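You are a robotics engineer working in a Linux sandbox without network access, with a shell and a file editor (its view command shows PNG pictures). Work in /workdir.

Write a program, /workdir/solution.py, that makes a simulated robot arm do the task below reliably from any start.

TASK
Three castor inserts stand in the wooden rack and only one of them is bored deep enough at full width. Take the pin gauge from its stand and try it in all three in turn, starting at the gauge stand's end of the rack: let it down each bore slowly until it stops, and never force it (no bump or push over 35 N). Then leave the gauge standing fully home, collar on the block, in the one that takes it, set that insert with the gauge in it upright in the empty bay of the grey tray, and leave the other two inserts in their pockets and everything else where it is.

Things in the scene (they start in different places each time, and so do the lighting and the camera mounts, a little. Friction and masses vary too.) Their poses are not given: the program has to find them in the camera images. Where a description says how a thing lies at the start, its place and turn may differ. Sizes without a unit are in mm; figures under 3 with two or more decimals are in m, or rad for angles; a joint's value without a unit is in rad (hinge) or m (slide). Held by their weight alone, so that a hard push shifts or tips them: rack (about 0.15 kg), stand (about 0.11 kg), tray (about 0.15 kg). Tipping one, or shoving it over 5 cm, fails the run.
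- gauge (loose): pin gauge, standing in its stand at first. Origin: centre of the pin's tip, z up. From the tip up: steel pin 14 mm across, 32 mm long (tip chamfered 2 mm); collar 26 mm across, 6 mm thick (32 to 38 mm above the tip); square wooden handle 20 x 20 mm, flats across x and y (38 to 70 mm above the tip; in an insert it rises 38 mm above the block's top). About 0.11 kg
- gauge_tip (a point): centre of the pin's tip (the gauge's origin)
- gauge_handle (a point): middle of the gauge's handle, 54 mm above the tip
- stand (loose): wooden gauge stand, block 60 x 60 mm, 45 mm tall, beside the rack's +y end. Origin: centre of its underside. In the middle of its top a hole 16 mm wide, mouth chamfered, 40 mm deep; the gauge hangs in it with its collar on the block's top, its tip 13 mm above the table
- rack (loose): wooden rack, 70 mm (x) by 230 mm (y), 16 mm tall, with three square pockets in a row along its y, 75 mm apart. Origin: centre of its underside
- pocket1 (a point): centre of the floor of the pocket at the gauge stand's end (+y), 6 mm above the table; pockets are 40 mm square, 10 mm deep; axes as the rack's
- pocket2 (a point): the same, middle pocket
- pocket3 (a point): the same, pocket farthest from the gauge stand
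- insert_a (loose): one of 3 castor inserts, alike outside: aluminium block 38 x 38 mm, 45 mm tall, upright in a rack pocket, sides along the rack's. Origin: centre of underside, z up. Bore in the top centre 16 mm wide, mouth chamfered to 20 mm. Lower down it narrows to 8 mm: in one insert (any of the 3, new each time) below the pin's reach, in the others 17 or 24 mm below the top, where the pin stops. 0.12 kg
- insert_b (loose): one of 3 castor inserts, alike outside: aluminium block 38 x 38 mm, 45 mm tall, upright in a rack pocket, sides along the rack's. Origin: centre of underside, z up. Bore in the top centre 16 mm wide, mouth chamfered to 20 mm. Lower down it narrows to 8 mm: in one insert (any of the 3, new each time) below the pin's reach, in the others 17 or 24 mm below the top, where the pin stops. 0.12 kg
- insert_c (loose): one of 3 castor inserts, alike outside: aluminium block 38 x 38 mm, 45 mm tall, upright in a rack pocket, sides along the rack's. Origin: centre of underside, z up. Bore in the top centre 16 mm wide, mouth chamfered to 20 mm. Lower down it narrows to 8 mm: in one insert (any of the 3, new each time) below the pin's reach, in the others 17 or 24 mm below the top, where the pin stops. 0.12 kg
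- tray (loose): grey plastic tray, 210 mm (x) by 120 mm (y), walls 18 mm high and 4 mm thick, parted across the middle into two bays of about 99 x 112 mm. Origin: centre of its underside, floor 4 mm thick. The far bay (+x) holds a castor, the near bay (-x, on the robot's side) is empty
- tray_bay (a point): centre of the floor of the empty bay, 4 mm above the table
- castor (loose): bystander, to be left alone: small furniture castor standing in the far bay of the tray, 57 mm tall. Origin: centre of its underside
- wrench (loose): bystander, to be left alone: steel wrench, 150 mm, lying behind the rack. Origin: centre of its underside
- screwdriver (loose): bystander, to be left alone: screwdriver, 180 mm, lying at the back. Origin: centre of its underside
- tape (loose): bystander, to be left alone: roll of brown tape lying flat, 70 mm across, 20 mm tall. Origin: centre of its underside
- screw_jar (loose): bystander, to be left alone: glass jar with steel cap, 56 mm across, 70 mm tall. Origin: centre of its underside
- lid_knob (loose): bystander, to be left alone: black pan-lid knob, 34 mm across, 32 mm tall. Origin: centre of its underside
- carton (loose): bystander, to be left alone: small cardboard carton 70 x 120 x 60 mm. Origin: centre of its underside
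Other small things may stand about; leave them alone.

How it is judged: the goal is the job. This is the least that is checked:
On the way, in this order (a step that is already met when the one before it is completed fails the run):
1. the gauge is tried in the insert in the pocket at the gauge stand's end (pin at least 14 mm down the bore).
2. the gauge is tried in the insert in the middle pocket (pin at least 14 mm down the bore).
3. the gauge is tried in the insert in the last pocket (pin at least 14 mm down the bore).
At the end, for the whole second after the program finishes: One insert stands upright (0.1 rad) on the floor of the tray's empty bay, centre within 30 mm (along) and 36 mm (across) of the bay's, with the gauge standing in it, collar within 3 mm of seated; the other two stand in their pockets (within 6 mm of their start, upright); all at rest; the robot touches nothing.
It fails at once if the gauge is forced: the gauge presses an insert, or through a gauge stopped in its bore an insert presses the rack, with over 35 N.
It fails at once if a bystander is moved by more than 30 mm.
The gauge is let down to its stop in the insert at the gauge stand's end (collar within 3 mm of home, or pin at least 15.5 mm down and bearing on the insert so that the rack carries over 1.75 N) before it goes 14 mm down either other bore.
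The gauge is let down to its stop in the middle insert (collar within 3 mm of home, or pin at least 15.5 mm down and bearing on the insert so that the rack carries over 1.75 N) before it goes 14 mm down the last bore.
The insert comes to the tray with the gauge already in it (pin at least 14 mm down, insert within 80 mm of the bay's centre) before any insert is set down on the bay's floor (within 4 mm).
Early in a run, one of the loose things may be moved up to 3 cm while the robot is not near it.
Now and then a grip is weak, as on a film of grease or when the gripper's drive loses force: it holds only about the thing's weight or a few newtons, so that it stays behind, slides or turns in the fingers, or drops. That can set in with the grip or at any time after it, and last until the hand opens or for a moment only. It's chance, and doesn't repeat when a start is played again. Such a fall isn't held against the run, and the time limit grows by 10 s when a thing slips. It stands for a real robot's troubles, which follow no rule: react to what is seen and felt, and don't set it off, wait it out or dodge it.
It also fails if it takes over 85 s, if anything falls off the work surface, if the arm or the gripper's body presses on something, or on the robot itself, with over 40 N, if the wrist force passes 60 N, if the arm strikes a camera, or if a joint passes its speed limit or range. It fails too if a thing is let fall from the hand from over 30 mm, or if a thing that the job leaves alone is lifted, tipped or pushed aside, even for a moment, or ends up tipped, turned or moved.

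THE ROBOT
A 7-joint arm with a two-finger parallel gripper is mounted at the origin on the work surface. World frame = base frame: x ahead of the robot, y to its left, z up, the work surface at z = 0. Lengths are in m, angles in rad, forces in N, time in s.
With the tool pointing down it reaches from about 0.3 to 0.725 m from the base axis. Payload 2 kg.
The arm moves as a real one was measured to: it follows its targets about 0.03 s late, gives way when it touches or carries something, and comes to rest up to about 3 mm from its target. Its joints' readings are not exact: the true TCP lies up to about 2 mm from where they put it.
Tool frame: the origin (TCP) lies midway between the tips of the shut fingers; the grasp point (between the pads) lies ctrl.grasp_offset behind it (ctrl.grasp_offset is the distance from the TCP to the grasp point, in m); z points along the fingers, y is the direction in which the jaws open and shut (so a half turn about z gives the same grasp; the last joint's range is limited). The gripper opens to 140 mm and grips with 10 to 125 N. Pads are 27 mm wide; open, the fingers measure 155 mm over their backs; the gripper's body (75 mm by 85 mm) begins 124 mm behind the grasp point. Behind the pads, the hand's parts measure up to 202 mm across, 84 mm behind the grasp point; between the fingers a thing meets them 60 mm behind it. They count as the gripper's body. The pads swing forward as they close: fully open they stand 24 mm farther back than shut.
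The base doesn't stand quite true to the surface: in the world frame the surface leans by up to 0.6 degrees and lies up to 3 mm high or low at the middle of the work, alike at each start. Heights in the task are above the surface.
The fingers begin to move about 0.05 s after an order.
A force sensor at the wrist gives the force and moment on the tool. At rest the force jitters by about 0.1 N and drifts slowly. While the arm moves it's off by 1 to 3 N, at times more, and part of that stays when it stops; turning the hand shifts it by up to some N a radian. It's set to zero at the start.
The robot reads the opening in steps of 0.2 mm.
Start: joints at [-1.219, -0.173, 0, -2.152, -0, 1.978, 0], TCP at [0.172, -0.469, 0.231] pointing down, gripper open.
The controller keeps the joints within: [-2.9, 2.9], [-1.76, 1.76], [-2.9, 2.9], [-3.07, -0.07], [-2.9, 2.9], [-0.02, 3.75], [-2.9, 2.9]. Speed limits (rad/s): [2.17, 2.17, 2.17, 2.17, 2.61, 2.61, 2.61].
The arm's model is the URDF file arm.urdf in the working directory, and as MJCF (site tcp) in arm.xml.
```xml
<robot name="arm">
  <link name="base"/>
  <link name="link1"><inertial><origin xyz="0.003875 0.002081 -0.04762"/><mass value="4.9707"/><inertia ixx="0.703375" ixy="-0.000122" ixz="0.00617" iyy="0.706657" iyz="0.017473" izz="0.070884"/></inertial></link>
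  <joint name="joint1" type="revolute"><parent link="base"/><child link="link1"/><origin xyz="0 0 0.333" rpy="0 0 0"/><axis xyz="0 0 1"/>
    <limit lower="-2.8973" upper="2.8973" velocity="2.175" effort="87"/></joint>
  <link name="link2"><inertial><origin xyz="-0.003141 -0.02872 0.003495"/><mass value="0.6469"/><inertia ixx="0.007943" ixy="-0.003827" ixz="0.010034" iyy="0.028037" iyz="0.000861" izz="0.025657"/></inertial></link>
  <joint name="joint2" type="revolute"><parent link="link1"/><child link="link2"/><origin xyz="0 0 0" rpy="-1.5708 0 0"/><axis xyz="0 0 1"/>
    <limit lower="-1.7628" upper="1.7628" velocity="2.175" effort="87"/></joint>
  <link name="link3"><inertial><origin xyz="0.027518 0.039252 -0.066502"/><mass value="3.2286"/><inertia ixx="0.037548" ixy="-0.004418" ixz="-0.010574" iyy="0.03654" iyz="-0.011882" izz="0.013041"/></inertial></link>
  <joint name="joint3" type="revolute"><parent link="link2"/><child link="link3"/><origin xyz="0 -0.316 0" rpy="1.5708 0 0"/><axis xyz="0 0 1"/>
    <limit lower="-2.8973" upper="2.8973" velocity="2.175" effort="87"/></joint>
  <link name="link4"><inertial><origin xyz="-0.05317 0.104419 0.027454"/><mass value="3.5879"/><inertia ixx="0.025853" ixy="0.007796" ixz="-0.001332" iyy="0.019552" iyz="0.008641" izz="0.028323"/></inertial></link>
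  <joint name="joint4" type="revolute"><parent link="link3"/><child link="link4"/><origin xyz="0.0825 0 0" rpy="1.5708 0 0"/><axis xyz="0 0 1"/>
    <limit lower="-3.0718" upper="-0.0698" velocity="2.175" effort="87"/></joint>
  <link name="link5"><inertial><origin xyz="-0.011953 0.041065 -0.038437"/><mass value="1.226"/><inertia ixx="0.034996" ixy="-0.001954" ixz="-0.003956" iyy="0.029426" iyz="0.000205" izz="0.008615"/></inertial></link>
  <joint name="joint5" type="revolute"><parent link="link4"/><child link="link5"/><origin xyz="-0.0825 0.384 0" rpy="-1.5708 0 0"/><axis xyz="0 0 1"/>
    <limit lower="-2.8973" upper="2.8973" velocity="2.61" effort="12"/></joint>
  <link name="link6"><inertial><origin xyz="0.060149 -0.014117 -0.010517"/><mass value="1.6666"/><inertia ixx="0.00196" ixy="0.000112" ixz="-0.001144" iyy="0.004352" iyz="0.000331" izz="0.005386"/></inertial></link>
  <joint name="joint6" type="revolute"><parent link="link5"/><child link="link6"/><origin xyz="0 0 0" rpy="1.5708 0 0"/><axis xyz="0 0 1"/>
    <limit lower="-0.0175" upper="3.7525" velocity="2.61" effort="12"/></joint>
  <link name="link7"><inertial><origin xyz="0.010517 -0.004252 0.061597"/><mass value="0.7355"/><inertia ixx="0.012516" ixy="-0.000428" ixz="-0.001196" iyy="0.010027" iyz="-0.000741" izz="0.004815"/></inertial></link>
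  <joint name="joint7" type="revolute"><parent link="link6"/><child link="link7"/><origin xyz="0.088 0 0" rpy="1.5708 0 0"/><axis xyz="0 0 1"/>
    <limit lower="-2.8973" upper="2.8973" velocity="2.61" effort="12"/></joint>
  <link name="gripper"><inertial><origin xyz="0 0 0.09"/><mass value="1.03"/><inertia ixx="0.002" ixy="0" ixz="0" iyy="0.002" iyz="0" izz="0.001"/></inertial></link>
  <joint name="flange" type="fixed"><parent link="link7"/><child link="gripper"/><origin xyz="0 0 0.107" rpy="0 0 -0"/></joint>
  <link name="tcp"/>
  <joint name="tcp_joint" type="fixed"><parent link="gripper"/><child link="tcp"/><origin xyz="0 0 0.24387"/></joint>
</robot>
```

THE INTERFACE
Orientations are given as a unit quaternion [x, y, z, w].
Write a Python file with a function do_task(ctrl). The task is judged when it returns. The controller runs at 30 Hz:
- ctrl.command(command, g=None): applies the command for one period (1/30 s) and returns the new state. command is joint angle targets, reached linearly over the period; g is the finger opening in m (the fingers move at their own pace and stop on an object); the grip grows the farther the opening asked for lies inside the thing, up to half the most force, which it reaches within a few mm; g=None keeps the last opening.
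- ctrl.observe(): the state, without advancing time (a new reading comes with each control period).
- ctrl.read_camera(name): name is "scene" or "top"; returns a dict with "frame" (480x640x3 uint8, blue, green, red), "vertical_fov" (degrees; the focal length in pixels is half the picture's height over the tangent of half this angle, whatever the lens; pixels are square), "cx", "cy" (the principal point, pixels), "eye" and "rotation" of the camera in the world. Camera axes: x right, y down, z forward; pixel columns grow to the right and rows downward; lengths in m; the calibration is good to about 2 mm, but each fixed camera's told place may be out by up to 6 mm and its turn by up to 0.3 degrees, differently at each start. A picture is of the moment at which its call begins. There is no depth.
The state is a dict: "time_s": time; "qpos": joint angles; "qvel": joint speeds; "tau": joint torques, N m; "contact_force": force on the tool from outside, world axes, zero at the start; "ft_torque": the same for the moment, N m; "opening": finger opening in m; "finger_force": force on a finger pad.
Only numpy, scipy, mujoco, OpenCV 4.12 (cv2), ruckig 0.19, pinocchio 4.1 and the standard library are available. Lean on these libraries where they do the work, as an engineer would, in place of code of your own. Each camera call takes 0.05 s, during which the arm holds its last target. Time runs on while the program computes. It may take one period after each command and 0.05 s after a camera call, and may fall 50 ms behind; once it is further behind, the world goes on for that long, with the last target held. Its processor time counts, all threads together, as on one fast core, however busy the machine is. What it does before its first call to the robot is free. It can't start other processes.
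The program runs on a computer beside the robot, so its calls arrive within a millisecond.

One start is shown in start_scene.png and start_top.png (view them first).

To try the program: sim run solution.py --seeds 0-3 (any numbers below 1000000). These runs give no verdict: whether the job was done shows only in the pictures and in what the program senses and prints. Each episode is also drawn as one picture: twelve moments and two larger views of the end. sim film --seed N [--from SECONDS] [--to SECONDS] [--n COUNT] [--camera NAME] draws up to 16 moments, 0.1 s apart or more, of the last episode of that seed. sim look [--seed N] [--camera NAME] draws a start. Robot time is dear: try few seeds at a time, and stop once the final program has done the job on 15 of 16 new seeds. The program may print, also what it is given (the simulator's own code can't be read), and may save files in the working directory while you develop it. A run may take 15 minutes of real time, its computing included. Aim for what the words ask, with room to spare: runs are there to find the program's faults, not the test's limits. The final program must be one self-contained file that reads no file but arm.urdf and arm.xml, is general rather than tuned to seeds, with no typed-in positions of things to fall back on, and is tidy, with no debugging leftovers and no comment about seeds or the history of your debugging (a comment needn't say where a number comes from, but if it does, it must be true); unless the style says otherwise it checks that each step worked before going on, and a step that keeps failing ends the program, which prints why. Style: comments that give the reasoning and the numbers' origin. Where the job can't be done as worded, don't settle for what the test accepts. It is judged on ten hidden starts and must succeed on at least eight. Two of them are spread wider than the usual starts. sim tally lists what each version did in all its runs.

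View /workdir/start_scene.png

View /workdir/start_top.png

```bash
cd /workdir; ls -la; cat arm.xml; sim --help; nproc; python -V
```

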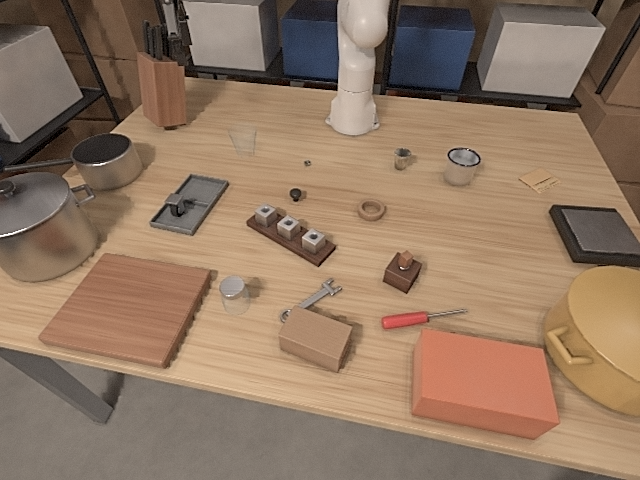

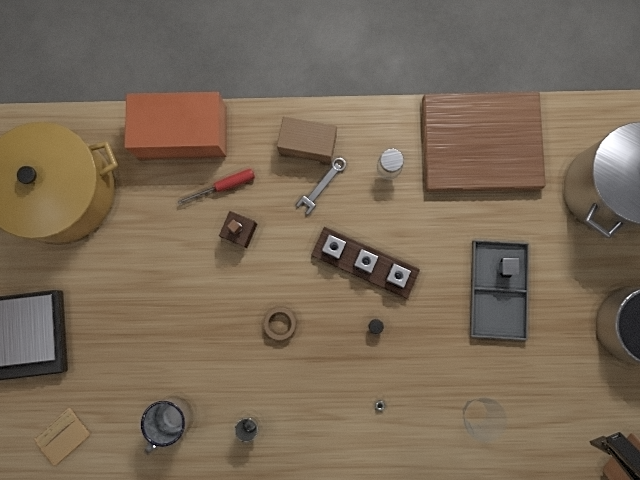

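```text
total 832
drwxr-xr-x  3 agent agent   4096 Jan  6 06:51 .
drwxr-xr-x 23 root  root    4096 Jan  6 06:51 ..
-rw-r--r--  1 agent agent   3564 Jan  1  1970 arm.urdf
-rw-r--r--  1 agent agent   2535 Jan  1  1970 arm.xml
drwxr-xr-x  2 agent agent   4096 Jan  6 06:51 pics
-rw-r--r--  1 agent agent 433462 Jan  1  1970 start_scene.png
-rw-r--r--  1 agent agent 393900 Jan  1  1970 start_top.png
<mujoco model="arm">
  <compiler angle="radian" eulerseq="XYZ"/>
  <worldbody>
    <body name="link1" pos="0 0 0.333" euler="0 0 0">
      <joint name="joint1" axis="0 0 1" range="-2.8973 2.8973" armature="0.123"/>
      <inertial pos="0.003875 0.002081 -0.04762" mass="4.9707" fullinertia="0.703375 0.706657 0.070884 -0.000122 0.00617 0.017473"/>
      <body name="link2" pos="0 0 0" euler="-1.5708 0 0">
        <joint name="joint2" axis="0 0 1" range="-1.7628 1.7628" armature="0.0255"/>
        <inertial pos="-0.003141 -0.02872 0.003495" mass="0.6469" fullinertia="0.007943 0.028037 0.025657 -0.003827 0.010034 0.000861"/>
        <body name="link3" pos="0 -0.316 0" euler="1.5708 0 0">
          <joint name="joint3" axis="0 0 1" range="-2.8973 2.8973" armature="0.111"/>
          <inertial pos="0.027518 0.039252 -0.066502" mass="3.2286" fullinertia="0.037548 0.03654 0.013041 -0.004418 -0.010574 -0.011882"/>
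          <body name="link4" pos="0.0825 0 0" euler="1.5708 0 0">
            <joint name="joint4" axis="0 0 1" range="-3.0718 -0.0698" armature="0.152"/>
            <inertial pos="-0.05317 0.104419 0.027454" mass="3.5879" fullinertia="0.025853 0.019552 0.028323 0.007796 -0.001332 0.008641"/>
            <body name="link5" pos="-0.0825 0.384 0" euler="-1.5708 0 0">
              <joint name="joint5" axis="0 0 1" range="-2.8973 2.8973" armature="0.0913"/>
              <inertial pos="-0.011953 0.041065 -0.038437" mass="1.226" fullinertia="0.034996 0.029426 0.008615 -0.001954 -0.003956 0.000205"/>
              <body name="link6" pos="0 0 0" euler="1.5708 0 0">
                <joint name="joint6" axis="0 0 1" range="-0.0175 3.7525" armature="0.111"/>
                <inertial pos="0.060149 -0.014117 -0.010517" mass="1.6666" fullinertia="0.00196 0.004352 0.005386 0.000112 -0.001144 0.000331"/>
                <body name="link7" pos="0.088 0 0" euler="1.5708 0 0">
                  <joint name="joint7" axis="0 0 1" range="-2.8973 2.8973" armature="0.0353"/>
                  <inertial pos="0.010517 -0.004252 0.061597" mass="0.7355" fullinertia="0.012516 0.010027 0.004815 -0.000428 -0.001196 -0.000741"/>
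                  <body name="gripper" pos="0 0 0.107" euler="0 0 -0">
                    <inertial pos="0 0 0.090" mass="1.03" diaginertia="0.002 0.002 0.001"/>
                    <site name="tcp" pos="0 0 0.24387"/>
                  </body>
                </body>
              </body>
            </body>
          </body>
        </body>
      </body>
    </body>
  </worldbody>
</mujoco>usage: sim [-h] {run,look,film,tally} ...

positional arguments:
  {run,look,film,tally}

options:
  -h, --help            show this help message and exit
4
Python 3.13.15
```

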